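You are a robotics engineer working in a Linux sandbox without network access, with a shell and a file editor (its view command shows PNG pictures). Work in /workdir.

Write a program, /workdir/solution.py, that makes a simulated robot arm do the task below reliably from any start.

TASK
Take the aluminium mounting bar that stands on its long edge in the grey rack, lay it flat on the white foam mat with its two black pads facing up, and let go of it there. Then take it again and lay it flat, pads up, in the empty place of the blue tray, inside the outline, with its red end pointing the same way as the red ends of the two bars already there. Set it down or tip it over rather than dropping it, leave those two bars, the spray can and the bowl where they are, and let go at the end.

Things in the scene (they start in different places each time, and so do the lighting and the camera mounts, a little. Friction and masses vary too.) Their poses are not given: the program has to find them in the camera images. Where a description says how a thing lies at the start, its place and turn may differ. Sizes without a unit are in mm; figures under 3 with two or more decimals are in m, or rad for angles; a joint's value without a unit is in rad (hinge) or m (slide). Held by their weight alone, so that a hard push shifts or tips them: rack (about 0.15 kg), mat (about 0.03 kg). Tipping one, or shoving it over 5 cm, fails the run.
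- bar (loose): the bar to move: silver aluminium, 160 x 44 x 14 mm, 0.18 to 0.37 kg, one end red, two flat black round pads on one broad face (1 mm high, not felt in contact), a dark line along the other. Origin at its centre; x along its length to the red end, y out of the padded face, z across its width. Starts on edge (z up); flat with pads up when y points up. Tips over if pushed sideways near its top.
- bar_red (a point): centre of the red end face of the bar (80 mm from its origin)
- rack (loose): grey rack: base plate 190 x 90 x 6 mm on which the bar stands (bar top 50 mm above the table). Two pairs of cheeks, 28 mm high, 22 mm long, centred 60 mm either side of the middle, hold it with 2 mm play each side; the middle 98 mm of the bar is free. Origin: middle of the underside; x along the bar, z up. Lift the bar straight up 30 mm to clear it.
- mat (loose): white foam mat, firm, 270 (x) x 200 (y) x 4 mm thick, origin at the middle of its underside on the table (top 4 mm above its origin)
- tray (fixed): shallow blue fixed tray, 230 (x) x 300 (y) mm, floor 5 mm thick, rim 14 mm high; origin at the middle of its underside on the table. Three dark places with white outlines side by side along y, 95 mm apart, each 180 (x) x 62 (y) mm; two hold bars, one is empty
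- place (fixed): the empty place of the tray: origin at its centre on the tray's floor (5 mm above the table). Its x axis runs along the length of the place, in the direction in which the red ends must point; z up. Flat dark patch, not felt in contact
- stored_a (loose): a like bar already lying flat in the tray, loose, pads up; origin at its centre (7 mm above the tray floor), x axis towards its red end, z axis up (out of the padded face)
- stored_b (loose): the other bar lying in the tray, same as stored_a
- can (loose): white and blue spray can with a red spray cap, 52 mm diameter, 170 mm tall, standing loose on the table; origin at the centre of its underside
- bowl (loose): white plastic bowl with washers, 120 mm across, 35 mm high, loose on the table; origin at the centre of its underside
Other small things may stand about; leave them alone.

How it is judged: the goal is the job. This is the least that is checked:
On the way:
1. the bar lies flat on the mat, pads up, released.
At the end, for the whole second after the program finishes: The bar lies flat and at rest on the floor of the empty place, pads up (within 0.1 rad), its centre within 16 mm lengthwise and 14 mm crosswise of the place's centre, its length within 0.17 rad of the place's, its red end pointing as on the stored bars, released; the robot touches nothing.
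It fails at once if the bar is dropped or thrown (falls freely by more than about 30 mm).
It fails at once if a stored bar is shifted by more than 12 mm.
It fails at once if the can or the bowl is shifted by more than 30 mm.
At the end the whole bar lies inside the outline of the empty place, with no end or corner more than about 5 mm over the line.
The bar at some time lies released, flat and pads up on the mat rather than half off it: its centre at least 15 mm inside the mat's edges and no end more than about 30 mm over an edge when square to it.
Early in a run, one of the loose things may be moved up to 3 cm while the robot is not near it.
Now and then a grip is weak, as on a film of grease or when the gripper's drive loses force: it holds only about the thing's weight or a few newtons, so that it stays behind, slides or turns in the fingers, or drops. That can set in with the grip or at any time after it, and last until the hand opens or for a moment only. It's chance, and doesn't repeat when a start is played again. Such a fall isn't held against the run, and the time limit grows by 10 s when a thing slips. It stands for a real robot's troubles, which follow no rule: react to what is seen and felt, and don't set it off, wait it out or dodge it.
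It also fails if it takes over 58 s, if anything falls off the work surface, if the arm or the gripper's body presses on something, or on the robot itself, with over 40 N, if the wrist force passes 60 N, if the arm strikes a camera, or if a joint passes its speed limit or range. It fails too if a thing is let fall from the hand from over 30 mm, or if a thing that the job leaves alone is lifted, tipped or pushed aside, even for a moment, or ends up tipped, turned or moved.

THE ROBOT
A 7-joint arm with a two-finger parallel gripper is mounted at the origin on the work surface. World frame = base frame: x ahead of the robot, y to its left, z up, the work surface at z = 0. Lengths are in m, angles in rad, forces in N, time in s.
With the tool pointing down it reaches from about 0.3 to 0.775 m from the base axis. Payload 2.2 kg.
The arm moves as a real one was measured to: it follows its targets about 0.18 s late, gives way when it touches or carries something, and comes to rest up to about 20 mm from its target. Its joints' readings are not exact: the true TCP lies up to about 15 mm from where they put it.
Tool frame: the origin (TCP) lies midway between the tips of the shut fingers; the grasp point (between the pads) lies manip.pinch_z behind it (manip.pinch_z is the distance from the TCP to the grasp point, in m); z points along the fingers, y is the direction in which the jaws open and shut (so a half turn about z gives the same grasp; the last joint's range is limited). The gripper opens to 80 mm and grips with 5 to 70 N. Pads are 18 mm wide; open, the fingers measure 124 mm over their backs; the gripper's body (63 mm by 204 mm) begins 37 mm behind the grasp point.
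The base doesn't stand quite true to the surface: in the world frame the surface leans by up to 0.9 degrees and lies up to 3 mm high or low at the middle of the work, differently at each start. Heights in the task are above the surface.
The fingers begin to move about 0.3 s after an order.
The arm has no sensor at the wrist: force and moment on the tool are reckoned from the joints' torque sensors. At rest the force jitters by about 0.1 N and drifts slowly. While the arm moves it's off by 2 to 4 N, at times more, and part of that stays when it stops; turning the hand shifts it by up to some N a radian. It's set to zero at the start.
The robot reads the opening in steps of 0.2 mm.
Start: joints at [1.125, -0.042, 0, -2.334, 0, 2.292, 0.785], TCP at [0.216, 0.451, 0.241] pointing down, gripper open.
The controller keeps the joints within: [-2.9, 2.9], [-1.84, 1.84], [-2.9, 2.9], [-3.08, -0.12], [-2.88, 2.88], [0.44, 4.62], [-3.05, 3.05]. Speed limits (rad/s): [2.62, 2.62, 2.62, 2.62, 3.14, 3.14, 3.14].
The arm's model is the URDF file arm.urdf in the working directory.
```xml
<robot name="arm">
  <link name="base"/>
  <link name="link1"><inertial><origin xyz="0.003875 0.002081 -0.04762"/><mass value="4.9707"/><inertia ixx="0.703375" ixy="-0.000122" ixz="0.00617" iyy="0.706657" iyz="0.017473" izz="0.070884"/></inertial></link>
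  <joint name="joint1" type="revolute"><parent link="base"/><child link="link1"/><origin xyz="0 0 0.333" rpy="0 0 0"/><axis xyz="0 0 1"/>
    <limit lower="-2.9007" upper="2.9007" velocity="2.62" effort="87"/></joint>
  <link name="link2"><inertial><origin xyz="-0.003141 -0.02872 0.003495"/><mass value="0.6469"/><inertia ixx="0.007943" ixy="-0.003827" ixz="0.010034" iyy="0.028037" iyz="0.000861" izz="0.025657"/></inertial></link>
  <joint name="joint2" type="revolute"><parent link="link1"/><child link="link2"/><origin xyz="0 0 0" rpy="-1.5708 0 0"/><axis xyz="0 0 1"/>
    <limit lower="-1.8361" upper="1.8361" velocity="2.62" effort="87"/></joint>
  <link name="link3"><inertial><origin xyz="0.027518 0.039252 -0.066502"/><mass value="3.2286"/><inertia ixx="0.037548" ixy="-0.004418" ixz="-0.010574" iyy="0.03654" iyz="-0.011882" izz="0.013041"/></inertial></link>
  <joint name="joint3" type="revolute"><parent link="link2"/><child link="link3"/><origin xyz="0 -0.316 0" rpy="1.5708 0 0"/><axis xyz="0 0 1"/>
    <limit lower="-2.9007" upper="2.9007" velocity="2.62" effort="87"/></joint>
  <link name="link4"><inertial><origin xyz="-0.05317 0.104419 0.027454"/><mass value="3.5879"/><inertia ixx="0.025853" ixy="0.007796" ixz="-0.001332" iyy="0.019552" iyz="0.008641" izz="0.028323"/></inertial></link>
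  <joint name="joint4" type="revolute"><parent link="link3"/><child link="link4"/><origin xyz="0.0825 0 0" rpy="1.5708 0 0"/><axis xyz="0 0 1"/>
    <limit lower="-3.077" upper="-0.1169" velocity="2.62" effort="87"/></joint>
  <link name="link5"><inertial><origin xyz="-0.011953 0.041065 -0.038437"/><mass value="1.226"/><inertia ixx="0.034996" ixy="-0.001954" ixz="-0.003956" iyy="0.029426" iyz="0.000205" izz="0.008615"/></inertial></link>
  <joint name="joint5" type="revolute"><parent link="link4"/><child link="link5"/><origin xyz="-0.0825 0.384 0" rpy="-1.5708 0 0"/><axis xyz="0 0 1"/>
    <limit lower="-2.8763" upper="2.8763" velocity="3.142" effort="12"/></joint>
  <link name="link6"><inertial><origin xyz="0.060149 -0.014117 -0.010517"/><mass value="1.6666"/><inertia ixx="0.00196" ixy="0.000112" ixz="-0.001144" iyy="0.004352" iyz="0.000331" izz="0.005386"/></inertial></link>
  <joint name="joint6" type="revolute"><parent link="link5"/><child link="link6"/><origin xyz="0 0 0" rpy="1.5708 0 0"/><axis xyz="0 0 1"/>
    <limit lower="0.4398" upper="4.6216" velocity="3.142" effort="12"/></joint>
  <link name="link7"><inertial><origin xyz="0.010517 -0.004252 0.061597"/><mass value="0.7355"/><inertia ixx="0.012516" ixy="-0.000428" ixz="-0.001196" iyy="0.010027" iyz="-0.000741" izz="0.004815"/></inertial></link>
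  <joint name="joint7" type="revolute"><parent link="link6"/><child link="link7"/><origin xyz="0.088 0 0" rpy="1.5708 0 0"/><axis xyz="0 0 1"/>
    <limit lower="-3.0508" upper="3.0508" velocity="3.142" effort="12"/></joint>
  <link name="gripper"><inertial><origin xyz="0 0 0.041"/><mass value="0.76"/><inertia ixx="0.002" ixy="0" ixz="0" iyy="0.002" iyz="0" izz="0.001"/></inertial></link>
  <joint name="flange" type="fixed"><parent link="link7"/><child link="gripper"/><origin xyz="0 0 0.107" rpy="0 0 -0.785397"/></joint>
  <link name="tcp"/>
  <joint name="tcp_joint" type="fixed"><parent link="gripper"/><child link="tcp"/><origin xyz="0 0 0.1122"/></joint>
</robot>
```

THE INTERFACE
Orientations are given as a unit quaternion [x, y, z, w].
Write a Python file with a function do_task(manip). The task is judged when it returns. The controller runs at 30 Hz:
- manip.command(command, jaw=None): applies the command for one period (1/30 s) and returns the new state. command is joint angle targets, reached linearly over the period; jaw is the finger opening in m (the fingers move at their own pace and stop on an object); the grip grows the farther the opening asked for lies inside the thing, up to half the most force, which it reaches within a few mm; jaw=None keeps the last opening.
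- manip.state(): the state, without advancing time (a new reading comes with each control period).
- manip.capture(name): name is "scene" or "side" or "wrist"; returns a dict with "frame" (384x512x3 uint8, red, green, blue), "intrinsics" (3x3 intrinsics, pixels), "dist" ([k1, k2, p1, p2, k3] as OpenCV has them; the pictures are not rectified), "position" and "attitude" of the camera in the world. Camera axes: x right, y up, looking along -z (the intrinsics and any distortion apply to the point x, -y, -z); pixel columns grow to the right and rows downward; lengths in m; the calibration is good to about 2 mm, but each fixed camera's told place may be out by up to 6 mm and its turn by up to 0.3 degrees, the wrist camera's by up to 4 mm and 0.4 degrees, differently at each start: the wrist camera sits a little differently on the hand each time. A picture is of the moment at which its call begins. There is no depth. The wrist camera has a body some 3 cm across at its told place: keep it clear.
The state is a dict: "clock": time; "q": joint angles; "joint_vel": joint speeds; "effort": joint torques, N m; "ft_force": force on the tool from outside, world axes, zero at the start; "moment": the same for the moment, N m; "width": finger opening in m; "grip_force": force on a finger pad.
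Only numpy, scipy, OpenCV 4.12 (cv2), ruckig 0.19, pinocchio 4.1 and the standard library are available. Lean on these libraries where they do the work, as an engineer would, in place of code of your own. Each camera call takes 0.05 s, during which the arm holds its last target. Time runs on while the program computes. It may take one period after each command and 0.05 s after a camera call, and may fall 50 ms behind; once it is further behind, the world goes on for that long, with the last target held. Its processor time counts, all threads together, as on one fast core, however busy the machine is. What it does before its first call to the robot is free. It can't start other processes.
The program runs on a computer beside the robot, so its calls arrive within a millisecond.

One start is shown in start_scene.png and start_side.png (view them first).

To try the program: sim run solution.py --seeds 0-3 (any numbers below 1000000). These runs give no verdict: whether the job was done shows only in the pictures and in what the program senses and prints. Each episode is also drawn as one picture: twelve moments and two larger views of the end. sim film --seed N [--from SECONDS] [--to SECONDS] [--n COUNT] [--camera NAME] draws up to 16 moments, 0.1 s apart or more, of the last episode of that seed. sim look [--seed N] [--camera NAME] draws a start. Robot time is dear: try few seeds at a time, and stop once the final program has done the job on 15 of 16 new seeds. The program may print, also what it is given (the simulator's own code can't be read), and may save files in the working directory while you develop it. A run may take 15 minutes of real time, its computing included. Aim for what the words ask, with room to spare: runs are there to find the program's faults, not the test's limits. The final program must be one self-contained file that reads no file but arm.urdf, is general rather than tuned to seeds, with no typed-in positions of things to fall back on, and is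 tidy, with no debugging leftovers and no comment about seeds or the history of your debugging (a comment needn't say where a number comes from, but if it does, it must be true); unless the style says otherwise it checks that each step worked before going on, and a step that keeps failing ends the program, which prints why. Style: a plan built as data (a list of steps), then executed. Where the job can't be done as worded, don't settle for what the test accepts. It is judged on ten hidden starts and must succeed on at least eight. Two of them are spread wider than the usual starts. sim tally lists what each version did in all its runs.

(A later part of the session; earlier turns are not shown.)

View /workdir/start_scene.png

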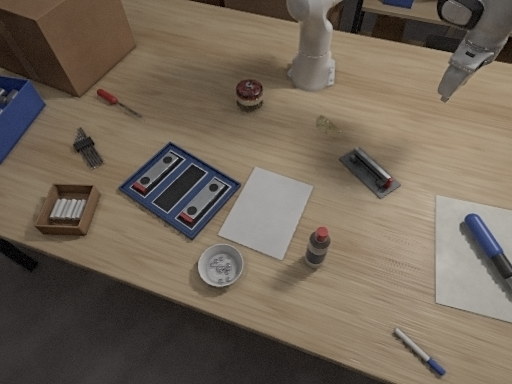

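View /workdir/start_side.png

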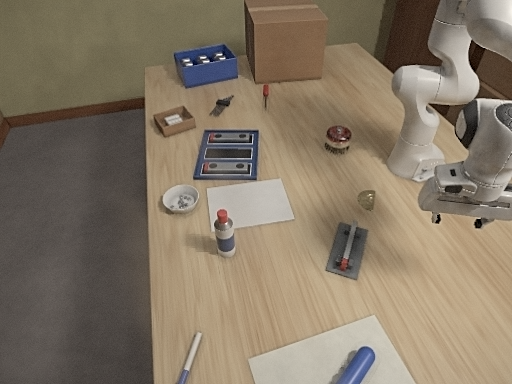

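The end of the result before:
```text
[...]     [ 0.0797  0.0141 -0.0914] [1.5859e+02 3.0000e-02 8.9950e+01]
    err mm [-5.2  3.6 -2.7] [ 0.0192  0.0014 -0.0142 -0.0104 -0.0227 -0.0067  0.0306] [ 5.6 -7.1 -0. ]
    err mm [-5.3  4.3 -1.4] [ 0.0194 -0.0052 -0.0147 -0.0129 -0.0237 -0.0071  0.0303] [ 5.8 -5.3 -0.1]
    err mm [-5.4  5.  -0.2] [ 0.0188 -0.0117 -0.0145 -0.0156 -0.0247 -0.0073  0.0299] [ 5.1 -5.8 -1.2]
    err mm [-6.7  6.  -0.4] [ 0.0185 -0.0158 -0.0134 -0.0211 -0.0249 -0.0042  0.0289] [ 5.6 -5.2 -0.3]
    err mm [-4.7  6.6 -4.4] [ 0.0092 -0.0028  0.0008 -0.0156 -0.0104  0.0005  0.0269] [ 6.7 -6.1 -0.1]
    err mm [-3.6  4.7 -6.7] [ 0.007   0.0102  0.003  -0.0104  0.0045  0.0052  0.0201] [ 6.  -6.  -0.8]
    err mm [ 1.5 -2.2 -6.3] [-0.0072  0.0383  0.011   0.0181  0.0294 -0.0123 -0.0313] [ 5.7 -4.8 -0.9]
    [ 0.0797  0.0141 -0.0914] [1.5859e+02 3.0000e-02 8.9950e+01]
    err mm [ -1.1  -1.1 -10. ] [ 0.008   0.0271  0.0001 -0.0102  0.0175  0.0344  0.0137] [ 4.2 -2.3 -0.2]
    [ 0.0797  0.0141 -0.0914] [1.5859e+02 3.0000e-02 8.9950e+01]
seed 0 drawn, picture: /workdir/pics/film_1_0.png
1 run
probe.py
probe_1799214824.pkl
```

```bash
cd /workdir; cat > dev/plot.py <<'E'
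import cv2,numpy as np
def plot(t,series,W=1400,H=170):
    out=[]
    for name,ys in series:
        im=np.full((H,W,3),255,np.uint8);ys=[np.asarray(y,float) for y in ys]
        lo=min(y.min() for y in ys);hi=max(y.max() for y in ys)+1e-9
        X=(t-t[0])/(t[-1]-t[0])*(W-1)
        for k in range(int(np.ceil(t[0])),int(t[-1])+1):
            x=int((k-t[0])/(t[-1]-t[0])*(W-1));cv2.line(im,(x,0),(x,H),(225,225,225));cv2.putText(im,str(k),(x,H-3),0,.35,(90,90,90))
        if lo<0<hi:y=int(H-5-(0-lo)/(hi-lo)*(H-10));cv2.line(im,(0,y),(W,y),(170,170,170))
        for y,c in zip(ys,[(0,0,220),(0,160,0),(220,0,0),(0,0,0),(200,0,200),(0,180,200),(200,180,0)]):
            cv2.polylines(im,[np.c_[X,H-5-(y-lo)/(hi-lo)*(H-10)].astype(np.int32)],False,c,1,cv2.LINE_AA)
        cv2.putText(im,f'{name} [{lo:.4g},{hi:.4g}]',(3,12),0,.45,(0,0,0));im[-1]=0;out.append(im)
    return np.vstack(out)
E
cat > dev/a.py <<'E'
import pickle,glob,cv2,numpy as np
from plot import plot
log,caps=pickle.load(open(glob.glob('dev/probe_*.pkl')[0],'rb'))
im=[c['frame'][...,::-1] for c in caps[2:]]
cv2.imwrite('m.png',np.vstack([np.hstack(im[i:i+3]) for i in(0,3,6)]))
t=np.array([s['clock'] for q,s in log]);qc=np.array([q for q,s in log]);q=np.array([s['q'] for q,s in log]);v=np.array([s['joint_vel'] for q,s in log])
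f=np.array([s['ft_force'] for q,s in log])
cv2.imwrite('p.png',plot(t,[(f'j{j+1} err, v*.2',[qc[:,j]-q[:,j],v[:,j]*.2]) for j in range(7)]+[('f',f.T),('w',[[s['width'] for q,s in log]])],H=150))
for j in range(7):
    mv=abs(v[:,j])>.02;a=np.gradient(v[:,j],t)
    A=np.c_[v[:,j],np.sign(v[:,j]),a,np.ones(len(t))][mv];y=(qc-q)[mv,j];c=np.linalg.lstsq(A,y,rcond=None)[0];print(j+1,c.round(4),np.std(A@c-y).round(4))
E
python3 dev/a.py
```

View /workdir/m.png

View /workdir/p.png

```text
1 [ 1.585e-01  6.500e-03  1.760e-02 -1.000e-04] 0.0079
2 [ 0.1719  0.034   0.0276 -0.0073] 0.0085
3 [0.1491 0.0094 0.0162 0.0015] 0.0058
4 [0.2804 0.0104 0.0196 0.0007] 0.0118
5 [0.1608 0.0245 0.0126 0.001 ] 0.005
6 [ 0.1728  0.0223  0.016  -0.0117] 0.0049
7 [0.1673 0.0293 0.0129 0.0061] 0.0101
```

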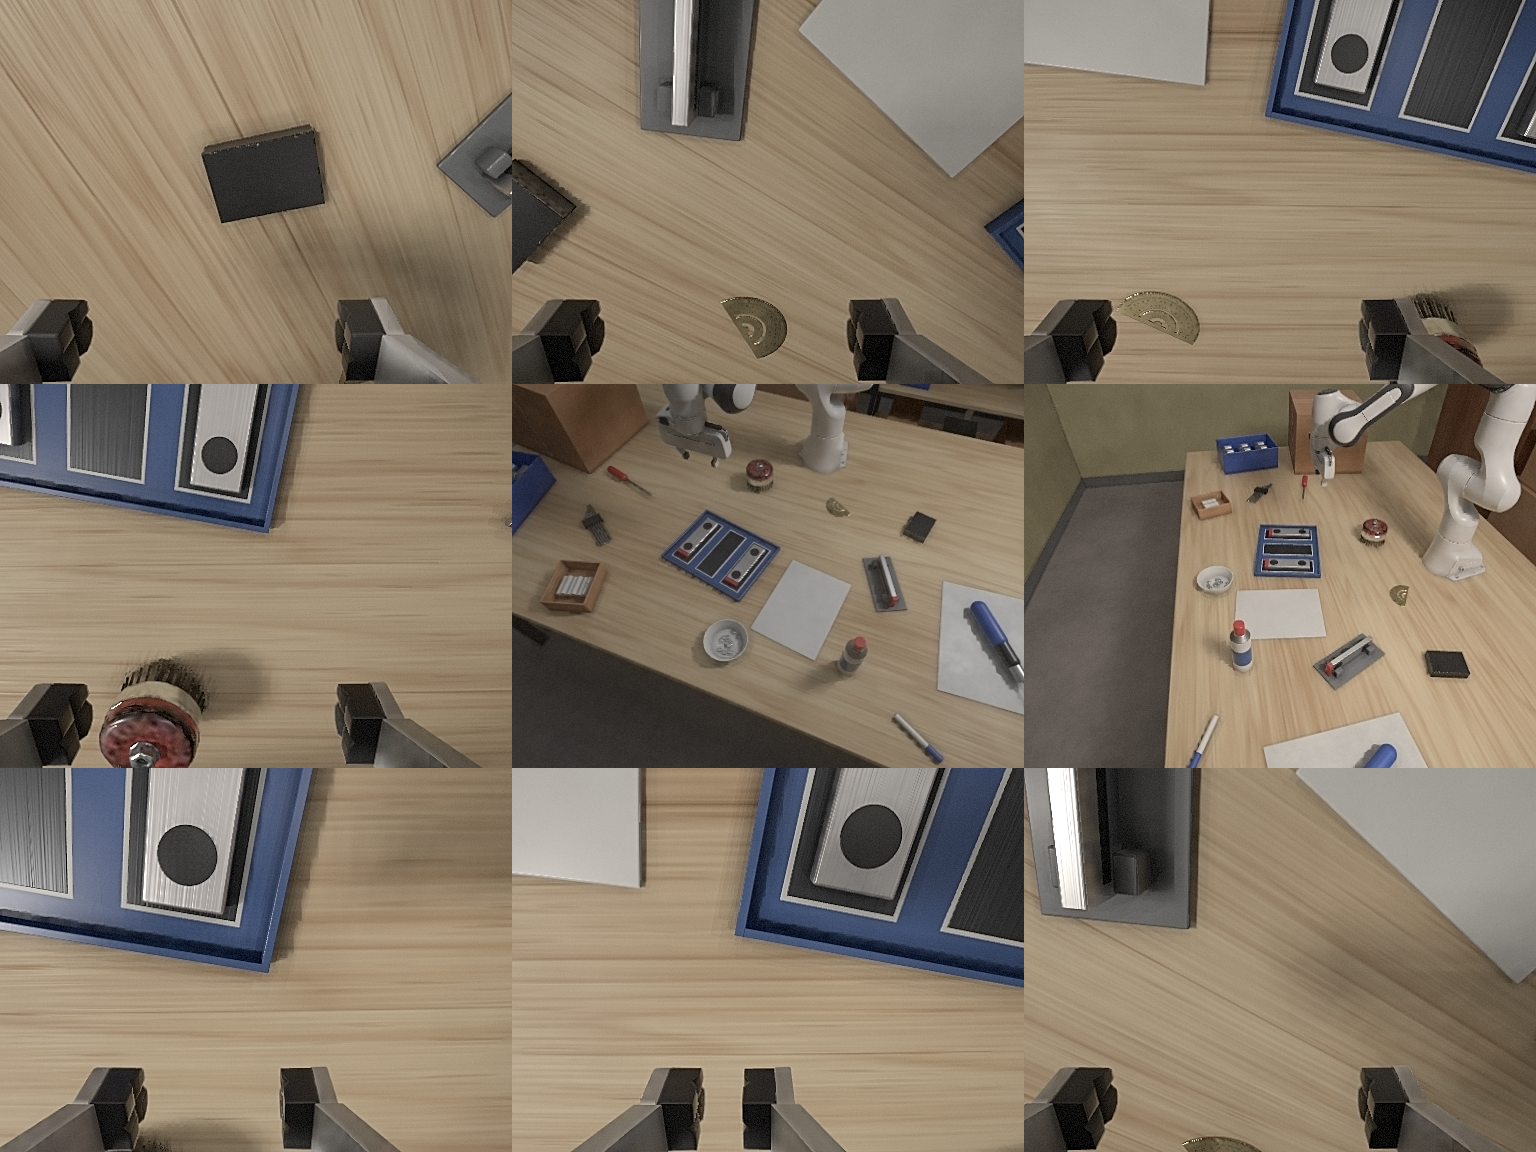

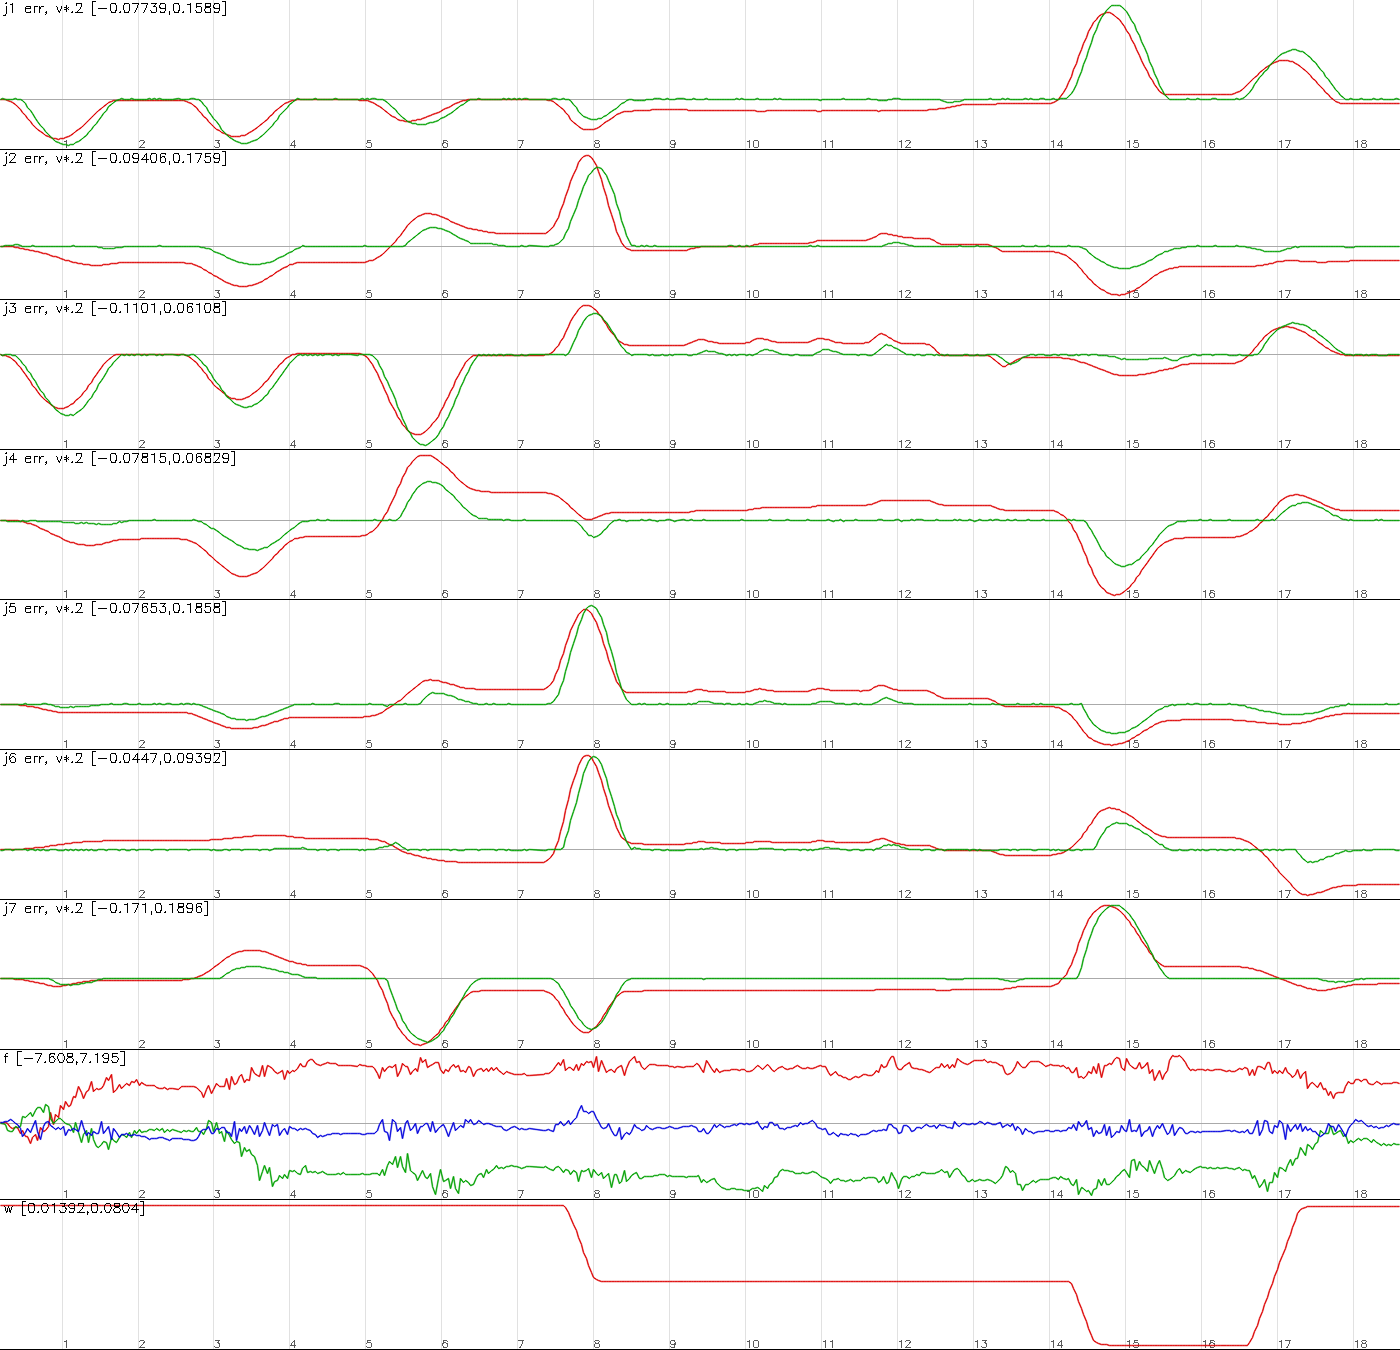

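```bash
cd /workdir; cat > dev/fit.py <<'E'
import pickle,glob,numpy as np,pinocchio as pin,cv2
from plot import plot
from scipy.optimize import least_squares
np.set_printoptions(precision=3,suppress=True,linewidth=150)
M=pin.buildModelFromUrdf('arm.urdf'); D=M.createData(); F=M.getFrameId('tcp')
log,caps=pickle.load(open(glob.glob('dev/probe_*.pkl')[0],'rb'))
t=np.array([s['clock'] for q,s in log]);qc=np.array([q for q,s in log]);q=np.array([s['q'] for q,s in log]);v=np.array([s['joint_vel'] for q,s in log])
v=np.gradient(q,t,axis=0)
a=np.gradient(v,t,axis=0)
J=np.array([pin.computeFrameJacobian(M,D,x,F,pin.LOCAL_WORLD_ALIGNED) for x in q])
Ma=np.array([pin.rnea(M,D,x,y,z)-pin.rnea(M,D,x,0*y,0*z) for x,y,z in zip(q,v,a)])
Kq=np.array([40,30,50,25,35,25,10.]);Kqd=np.array([4,6,5,5,3,2,1.])
mv=abs(v)>.015
def model(p,off):
    kx,kr,dx,dr,d=p[:5]
    Jo=J.copy()
    for i in range(len(t)):
        z=pin.updateFramePlacements; Jo[i,:3]=J[i,:3]-np.cross(J[i,3:].T,np.array([0,0,-1.])*off).T
    e=np.array([np.interp(t-d,t,qc[:,j]) for j in range(7)]).T-q
    Kp=np.einsum('nij,i,nik->njk',Jo,[kx]*3+[kr]*3,Jo)+np.diag(Kq)
    Kd=np.einsum('nij,i,nik->njk',Jo,[dx]*3+[dr]*3,Jo)+np.diag(Kqd)
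    return np.einsum('njk,nk->nj',Kp,e)-np.einsum('njk,nk->nj',Kd,v)-Ma
for off in(0,.112):
  def res(p): return (model(p,off)-p[5:12]*np.sign(v)-p[12:19]-p[19:26]*v-p[26:33]*a)[mv]
  r=least_squares(res,np.r_[400,15,37,2,.03,np.ones(7),np.zeros(21)],x_scale=np.r_[100,5,10,1,.01,np.ones(28)])
  print(off,r.x[:5],r.x[5:].reshape(4,7),np.std(r.fun),sep='\n')
for p in([400,15,37,2],[750,15,37,2]):
  def res(x): return (model(np.r_[p,x[0]],off)-x[1:8]*np.sign(v)-x[8:15]-x[15:22]*v-x[22:]*a)[mv]
  r2=least_squares(res,np.r_[.03,np.ones(7),np.zeros(21)]);print(p,r2.x[0],r2.x[1:].reshape(4,7),np.std(r2.fun),sep='\n')
tau=model(r.x,off)
cv2.imwrite('p.png',plot(t,[(f'j{j+1}',[tau[:,j],v[:,j]*2]) for j in range(7)],H=150))
E
python3 dev/fit.py
```

View /workdir/p.png

```text
0
[273.118  15.432  29.297   2.264   0.046]
[[ 0.753  1.153  0.583  0.677  0.844  0.628  0.525]
 [-0.055 -0.932  0.05   1.153  0.04   0.01   0.06 ]
 [ 1.12  -0.107  1.864  1.898  0.548  1.065  0.202]
 [-0.012  0.187 -0.051  0.305  0.128  0.128  0.073]]
0.14626102050737574
0.112
[332.057  13.225  33.771   1.998   0.049]
[[ 0.737  1.247  0.584  0.82   0.83   0.575  0.482]
 [-0.179 -0.94  -0.057  1.125  0.039  0.     0.048]
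 [ 1.306  0.031  2.286  1.522  0.665  0.599  0.193]
 [ 0.148  0.19   0.212  0.155  0.141  0.126  0.07 ]]
0.08275009500462842
[400, 15, 37, 2]
0.06251778545399875
[[ 0.78   1.273  0.622  0.906  0.822  0.571  0.515]
 [-0.207 -1.075 -0.103  1.299  0.041  0.061  0.057]
 [ 0.697  0.123  1.52   1.628  0.157  0.167  0.048]
 [ 0.134  0.157  0.187  0.1    0.085  0.076  0.052]]
0.09802069775579869
[750, 15, 37, 2]
0.11117883242256653
[[ 0.921  1.363  0.563  1.478  0.82   0.438  0.446]
 [-0.403 -1.663 -0.352  2.106  0.025  0.325 -0.048]
 [-0.889  1.02  -0.125  2.633 -1.489 -1.571 -0.363]
 [ 0.137 -0.021  0.123 -0.347 -0.051  0.008 -0.002]]
0.3206904106206396
```

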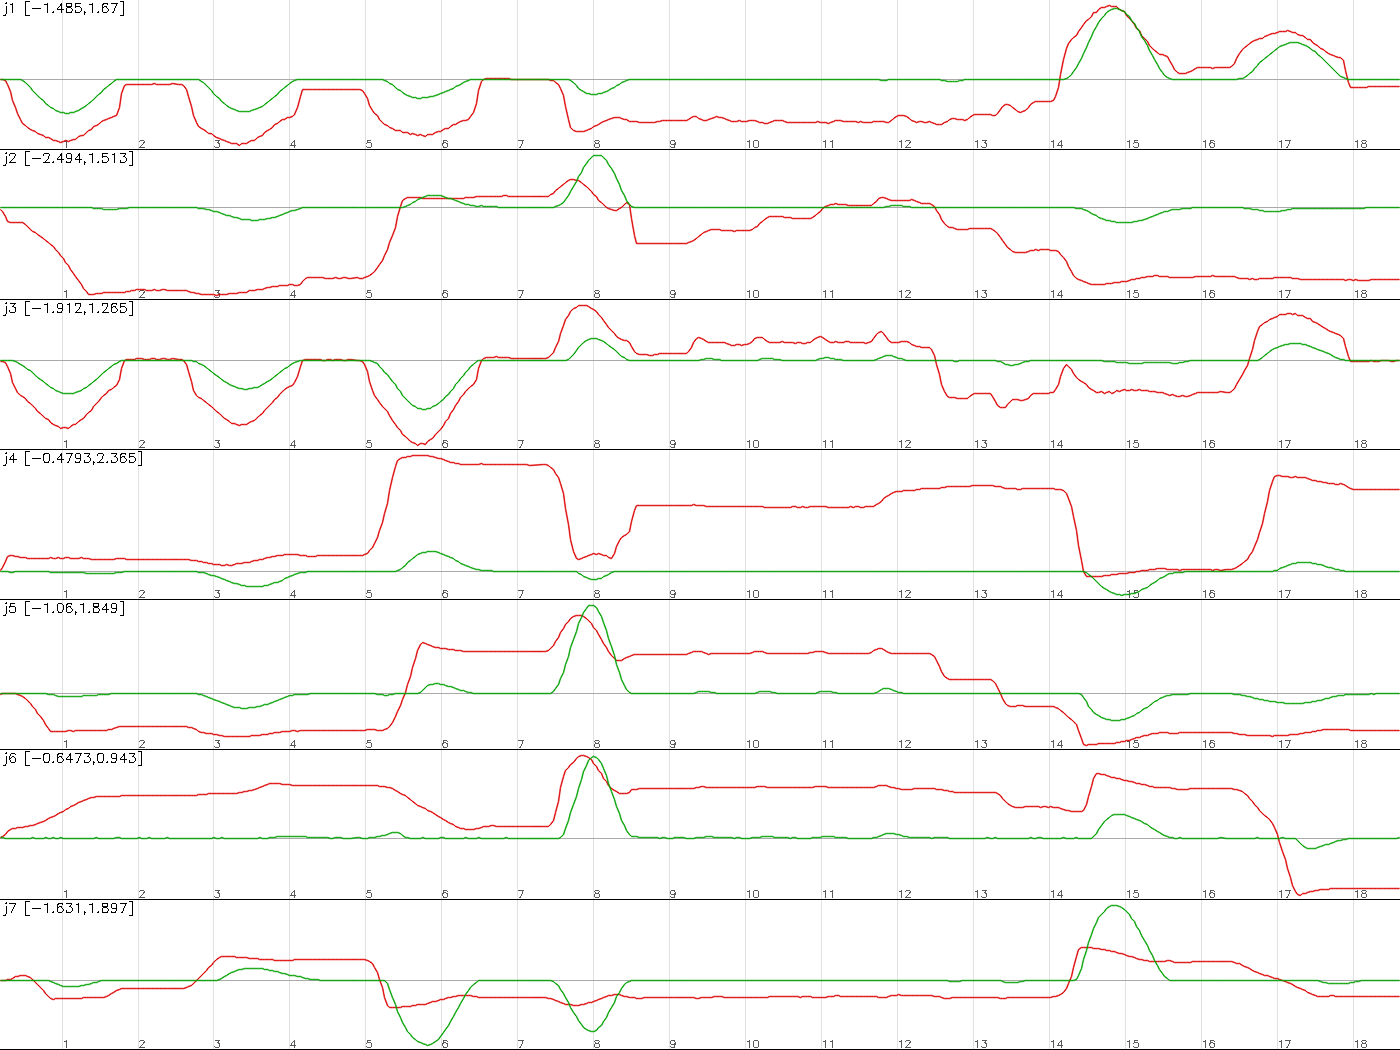

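```bash
cd /workdir; mkdir -p dev/looks; for s in $(seq 0 29); do for c in scene side; do p=$(sim look --seed $s --camera $c | sed 's/picture: //'); mv $p dev/looks/${s}_$c.png; done; done
cat > dev/reg.py <<'E'
# calibrate the look pictures against the calibrated probe pictures, by features on the table
import pickle,glob,cv2,numpy as np
from scipy.spatial.transform import Rotation as Rot
from scipy.optimize import least_squares
log,caps=pickle.load(open(glob.glob('dev/probe_*.pkl')[0],'rb'))
sift=cv2.SIFT_create(contrastThreshold=.01);out={}
for k,name in enumerate(('scene','side')):
    c=caps[k];R=Rot.from_quat(c['attitude']).as_matrix()@np.diag([1,-1,-1]);K=c['intrinsics']
    up=lambda im:cv2.cvtColor(im,cv2.COLOR_RGB2GRAY)
    k0,d0=sift.detectAndCompute(up(c['frame']),None)
    n=cv2.undistortPoints(np.float32([p.pt for p in k0])[:,None],K,c['dist'])[:,0]
    ray=np.c_[n,np.ones(len(n))]@R.T;P=c['position']-ray*(c['position'][2]/ray[:,2:])
    for s in range(30):
        im=cv2.imread(f'dev/looks/{s}_{name}.png')[...,::-1].copy()
        k1,d1=sift.detectAndCompute(up(im),None)
        m=[a for a,b in cv2.BFMatcher().knnMatch(d0,d1,2) if a.distance<.8*b.distance and np.linalg.norm(np.subtract(k0[a.queryIdx].pt,k1[a.trainIdx].pt))<50]
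        X=P[[a.queryIdx for a in m]];u=np.float64([k1[a.trainIdx].pt for a in m])
        ok,r,t,inl=cv2.solvePnPRansac(X,u,K,c['dist'],reprojectionError=2,iterationsCount=2000)
        Rc=cv2.Rodrigues(r)[0].T;pos=(-Rc@t).ravel()
        out[s,name]=dict(frame=im,intrinsics=K,dist=c['dist'],position=pos,attitude=Rot.from_matrix(Rc@np.diag([1,-1,-1])).as_quat())
        print(s,name,len(inl),(pos-c['position']).round(3),end=' | ')
pickle.dump(out,open('dev/looks.pkl','wb'))
def ortho(c,z=0):
    x,y=np.meshgrid(np.arange(.95,.15,-.004),np.arange(.6,-.6,-.004),indexing='ij')
    R=Rot.from_quat(c['attitude']).as_matrix()@np.diag([1,-1,-1])
    p=(np.stack([x,y,x*0+z],-1)-c['position'])@R;n=p[...,:2]/p[...,2:];n=n*(1+c['dist'][0]*(n**2).sum(-1,keepdims=True));K=c['intrinsics']
    return cv2.remap(c['frame'],np.float32(n[...,0]*K[0,0]+K[0,2]),np.float32(n[...,1]*K[1,1]+K[1,2]),1)
cv2.imwrite('m.png',np.vstack([np.hstack([ortho(out[r*6+i,'scene']) for i in range(6)]) for r in range(5)])[...,::-1])
cv2.imwrite('p.png',np.vstack([np.hstack([ortho(out[r*6+i,'side']) for i in range(6)]) for r in range(5)])[...,::-1])
E
python3 dev/reg.py
```

View /workdir/m.png

View /workdir/p.png

```text
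0 scene 1268 [ 0.  0. -0.] | 1 scene 31 [ 0.002 -0.023 -0.032] | 2 scene 35 [ 0.013  0.007 -0.007] | 3 scene 40 [ 0.018 -0.014 -0.01 ] | 4 scene 14 [ 0.021  0.005 -0.006] | 5 scene 64 [-0.013 -0.007 -0.01 ] | 6 scene 35 [-0.002 -0.015 -0.013] | 7 scene 13 [-0.006 -0.042 -0.022] | 8 scene 6 [ 0.209 -0.218 -0.321] | 9 scene 60 [ 0.013 -0.005 -0.024] | 10 scene 50 [-0.005  0.008 -0.013] | 11 scene 17 [-0.004  0.015 -0.011] | 12 scene 9 [ 0.055 -0.034 -0.083] | 13 scene 48 [ 0.025 -0.003 -0.007] | 14 scene 7 [ 0.171 -0.041 -0.089] | 
Traceback (most recent call last):
  File "/workdir/dev/reg.py", line 21, in <module>
    print(s,name,len(inl),(pos-c['position']).round(3),end=' | ')
                 ~~~^^^^^
TypeError: object of type 'NoneType' has no len()
```

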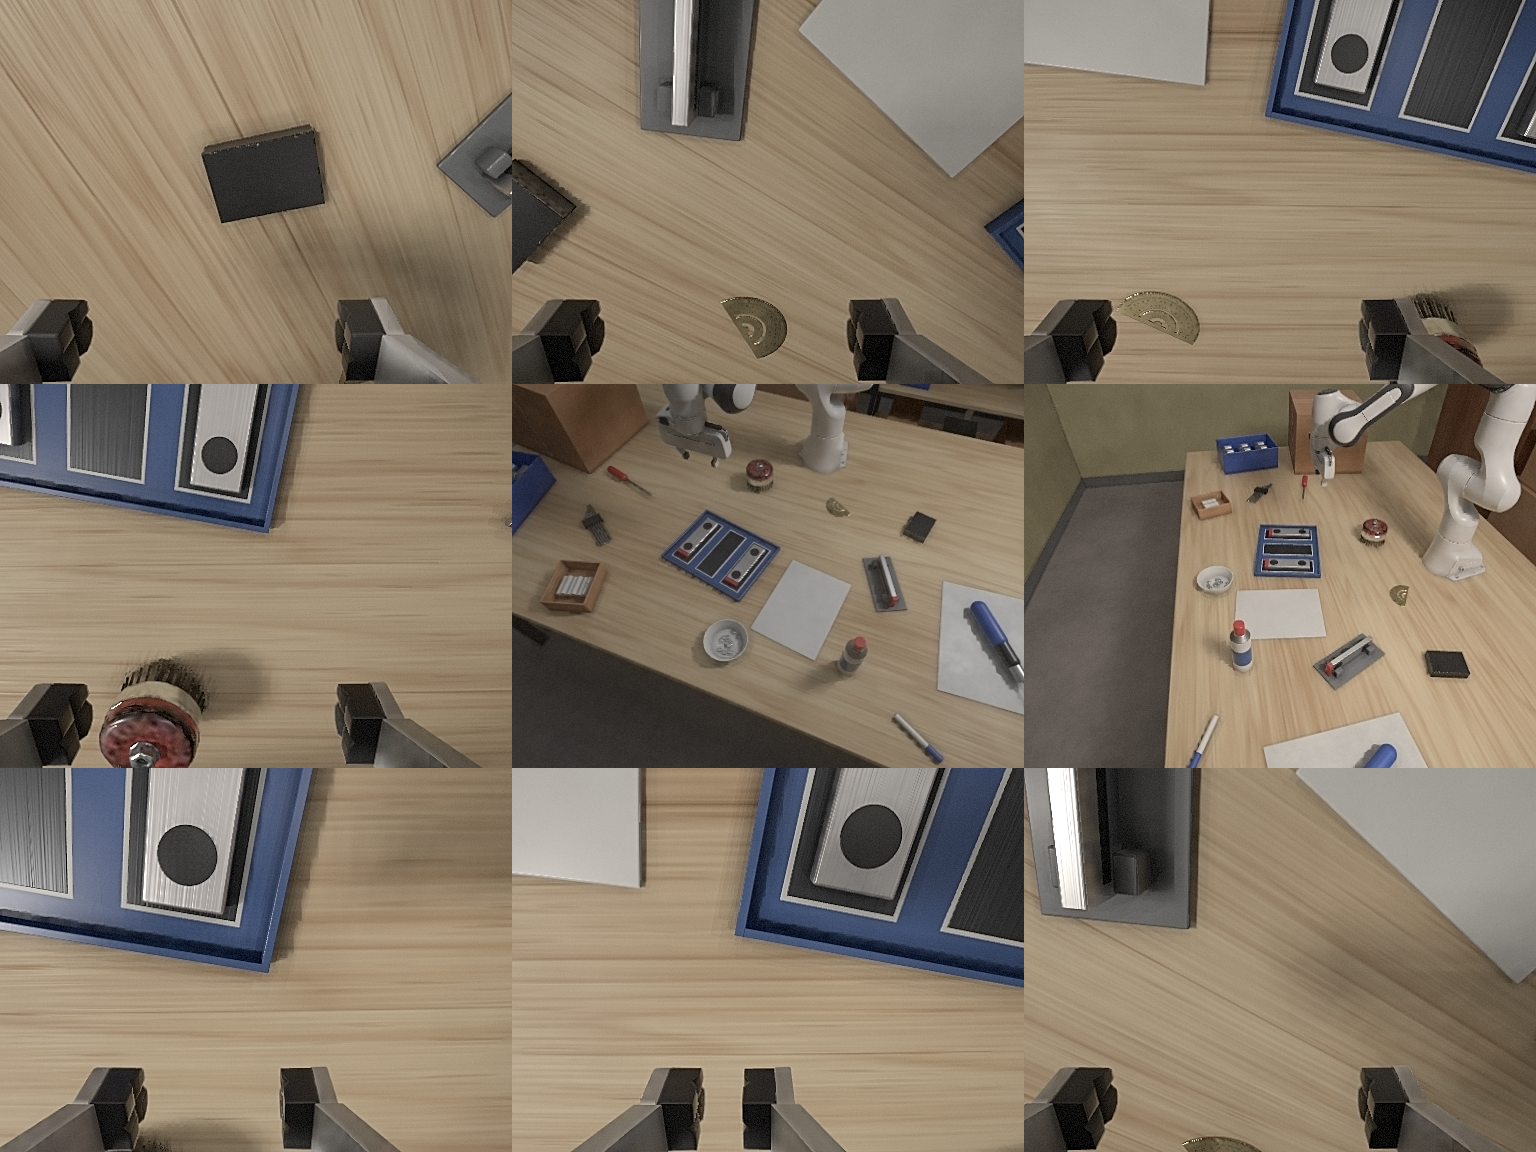

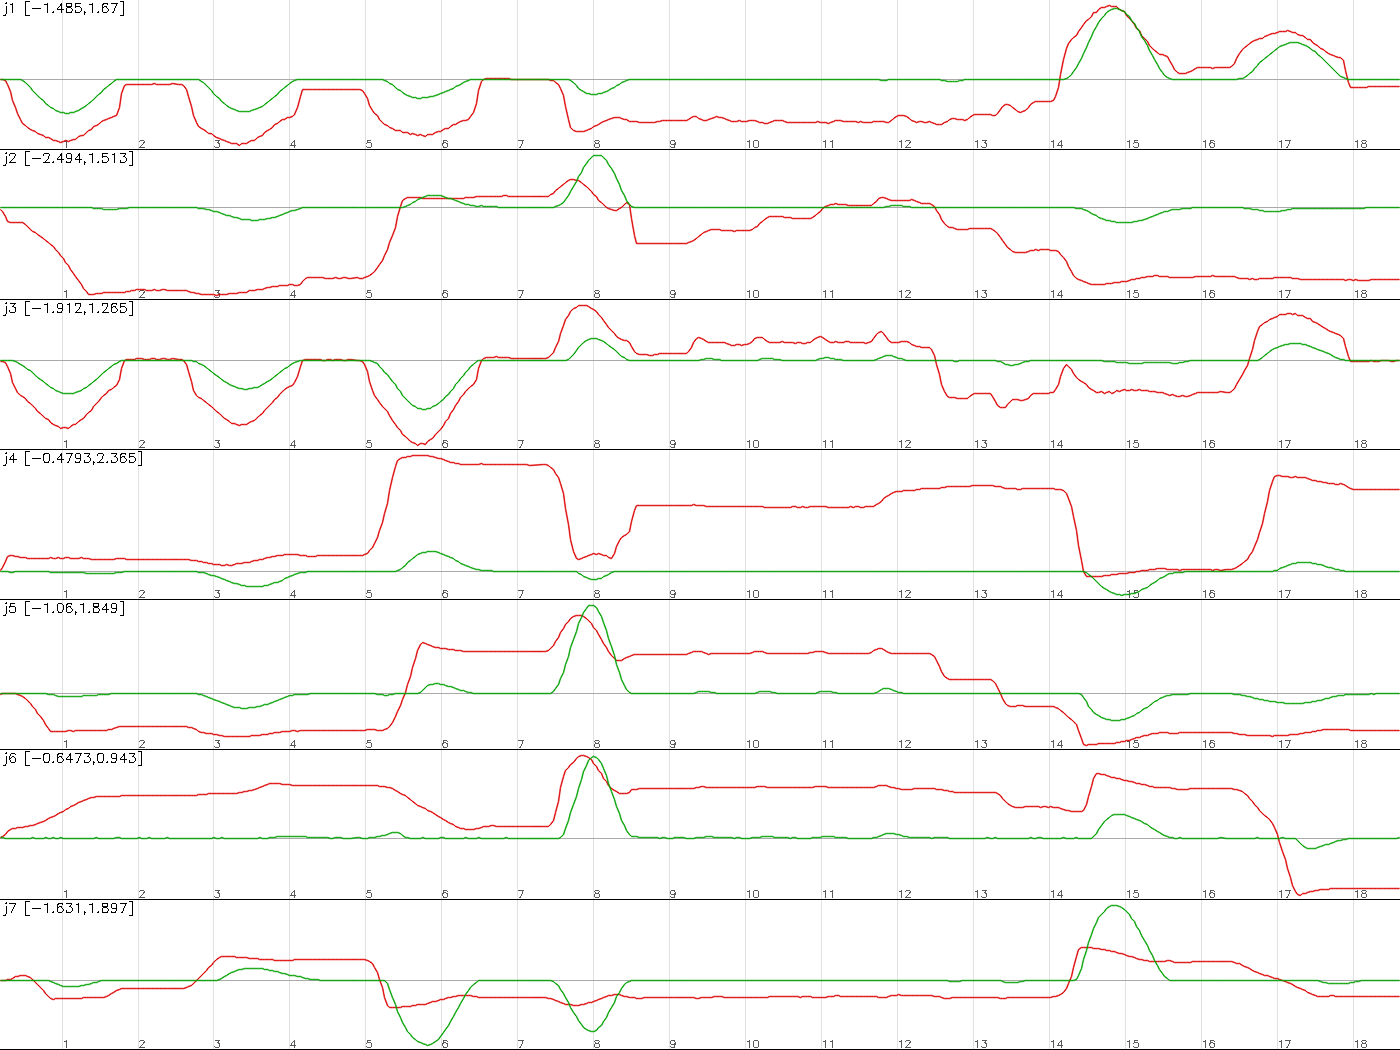

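```bash
cd /workdir; python3 - <<'E'
import re
s=open('dev/reg.py').read()
a=s.index("        k1,d1=");b=s.index("pickle.dump")
s=s[:a]+"        out[s,name]=dict(c,frame=im)\n"+s[b:]
open('dev/reg.py','w').write(s)
E
python3 dev/reg.py
```

View /workdir/m.png

View /workdir/p.png

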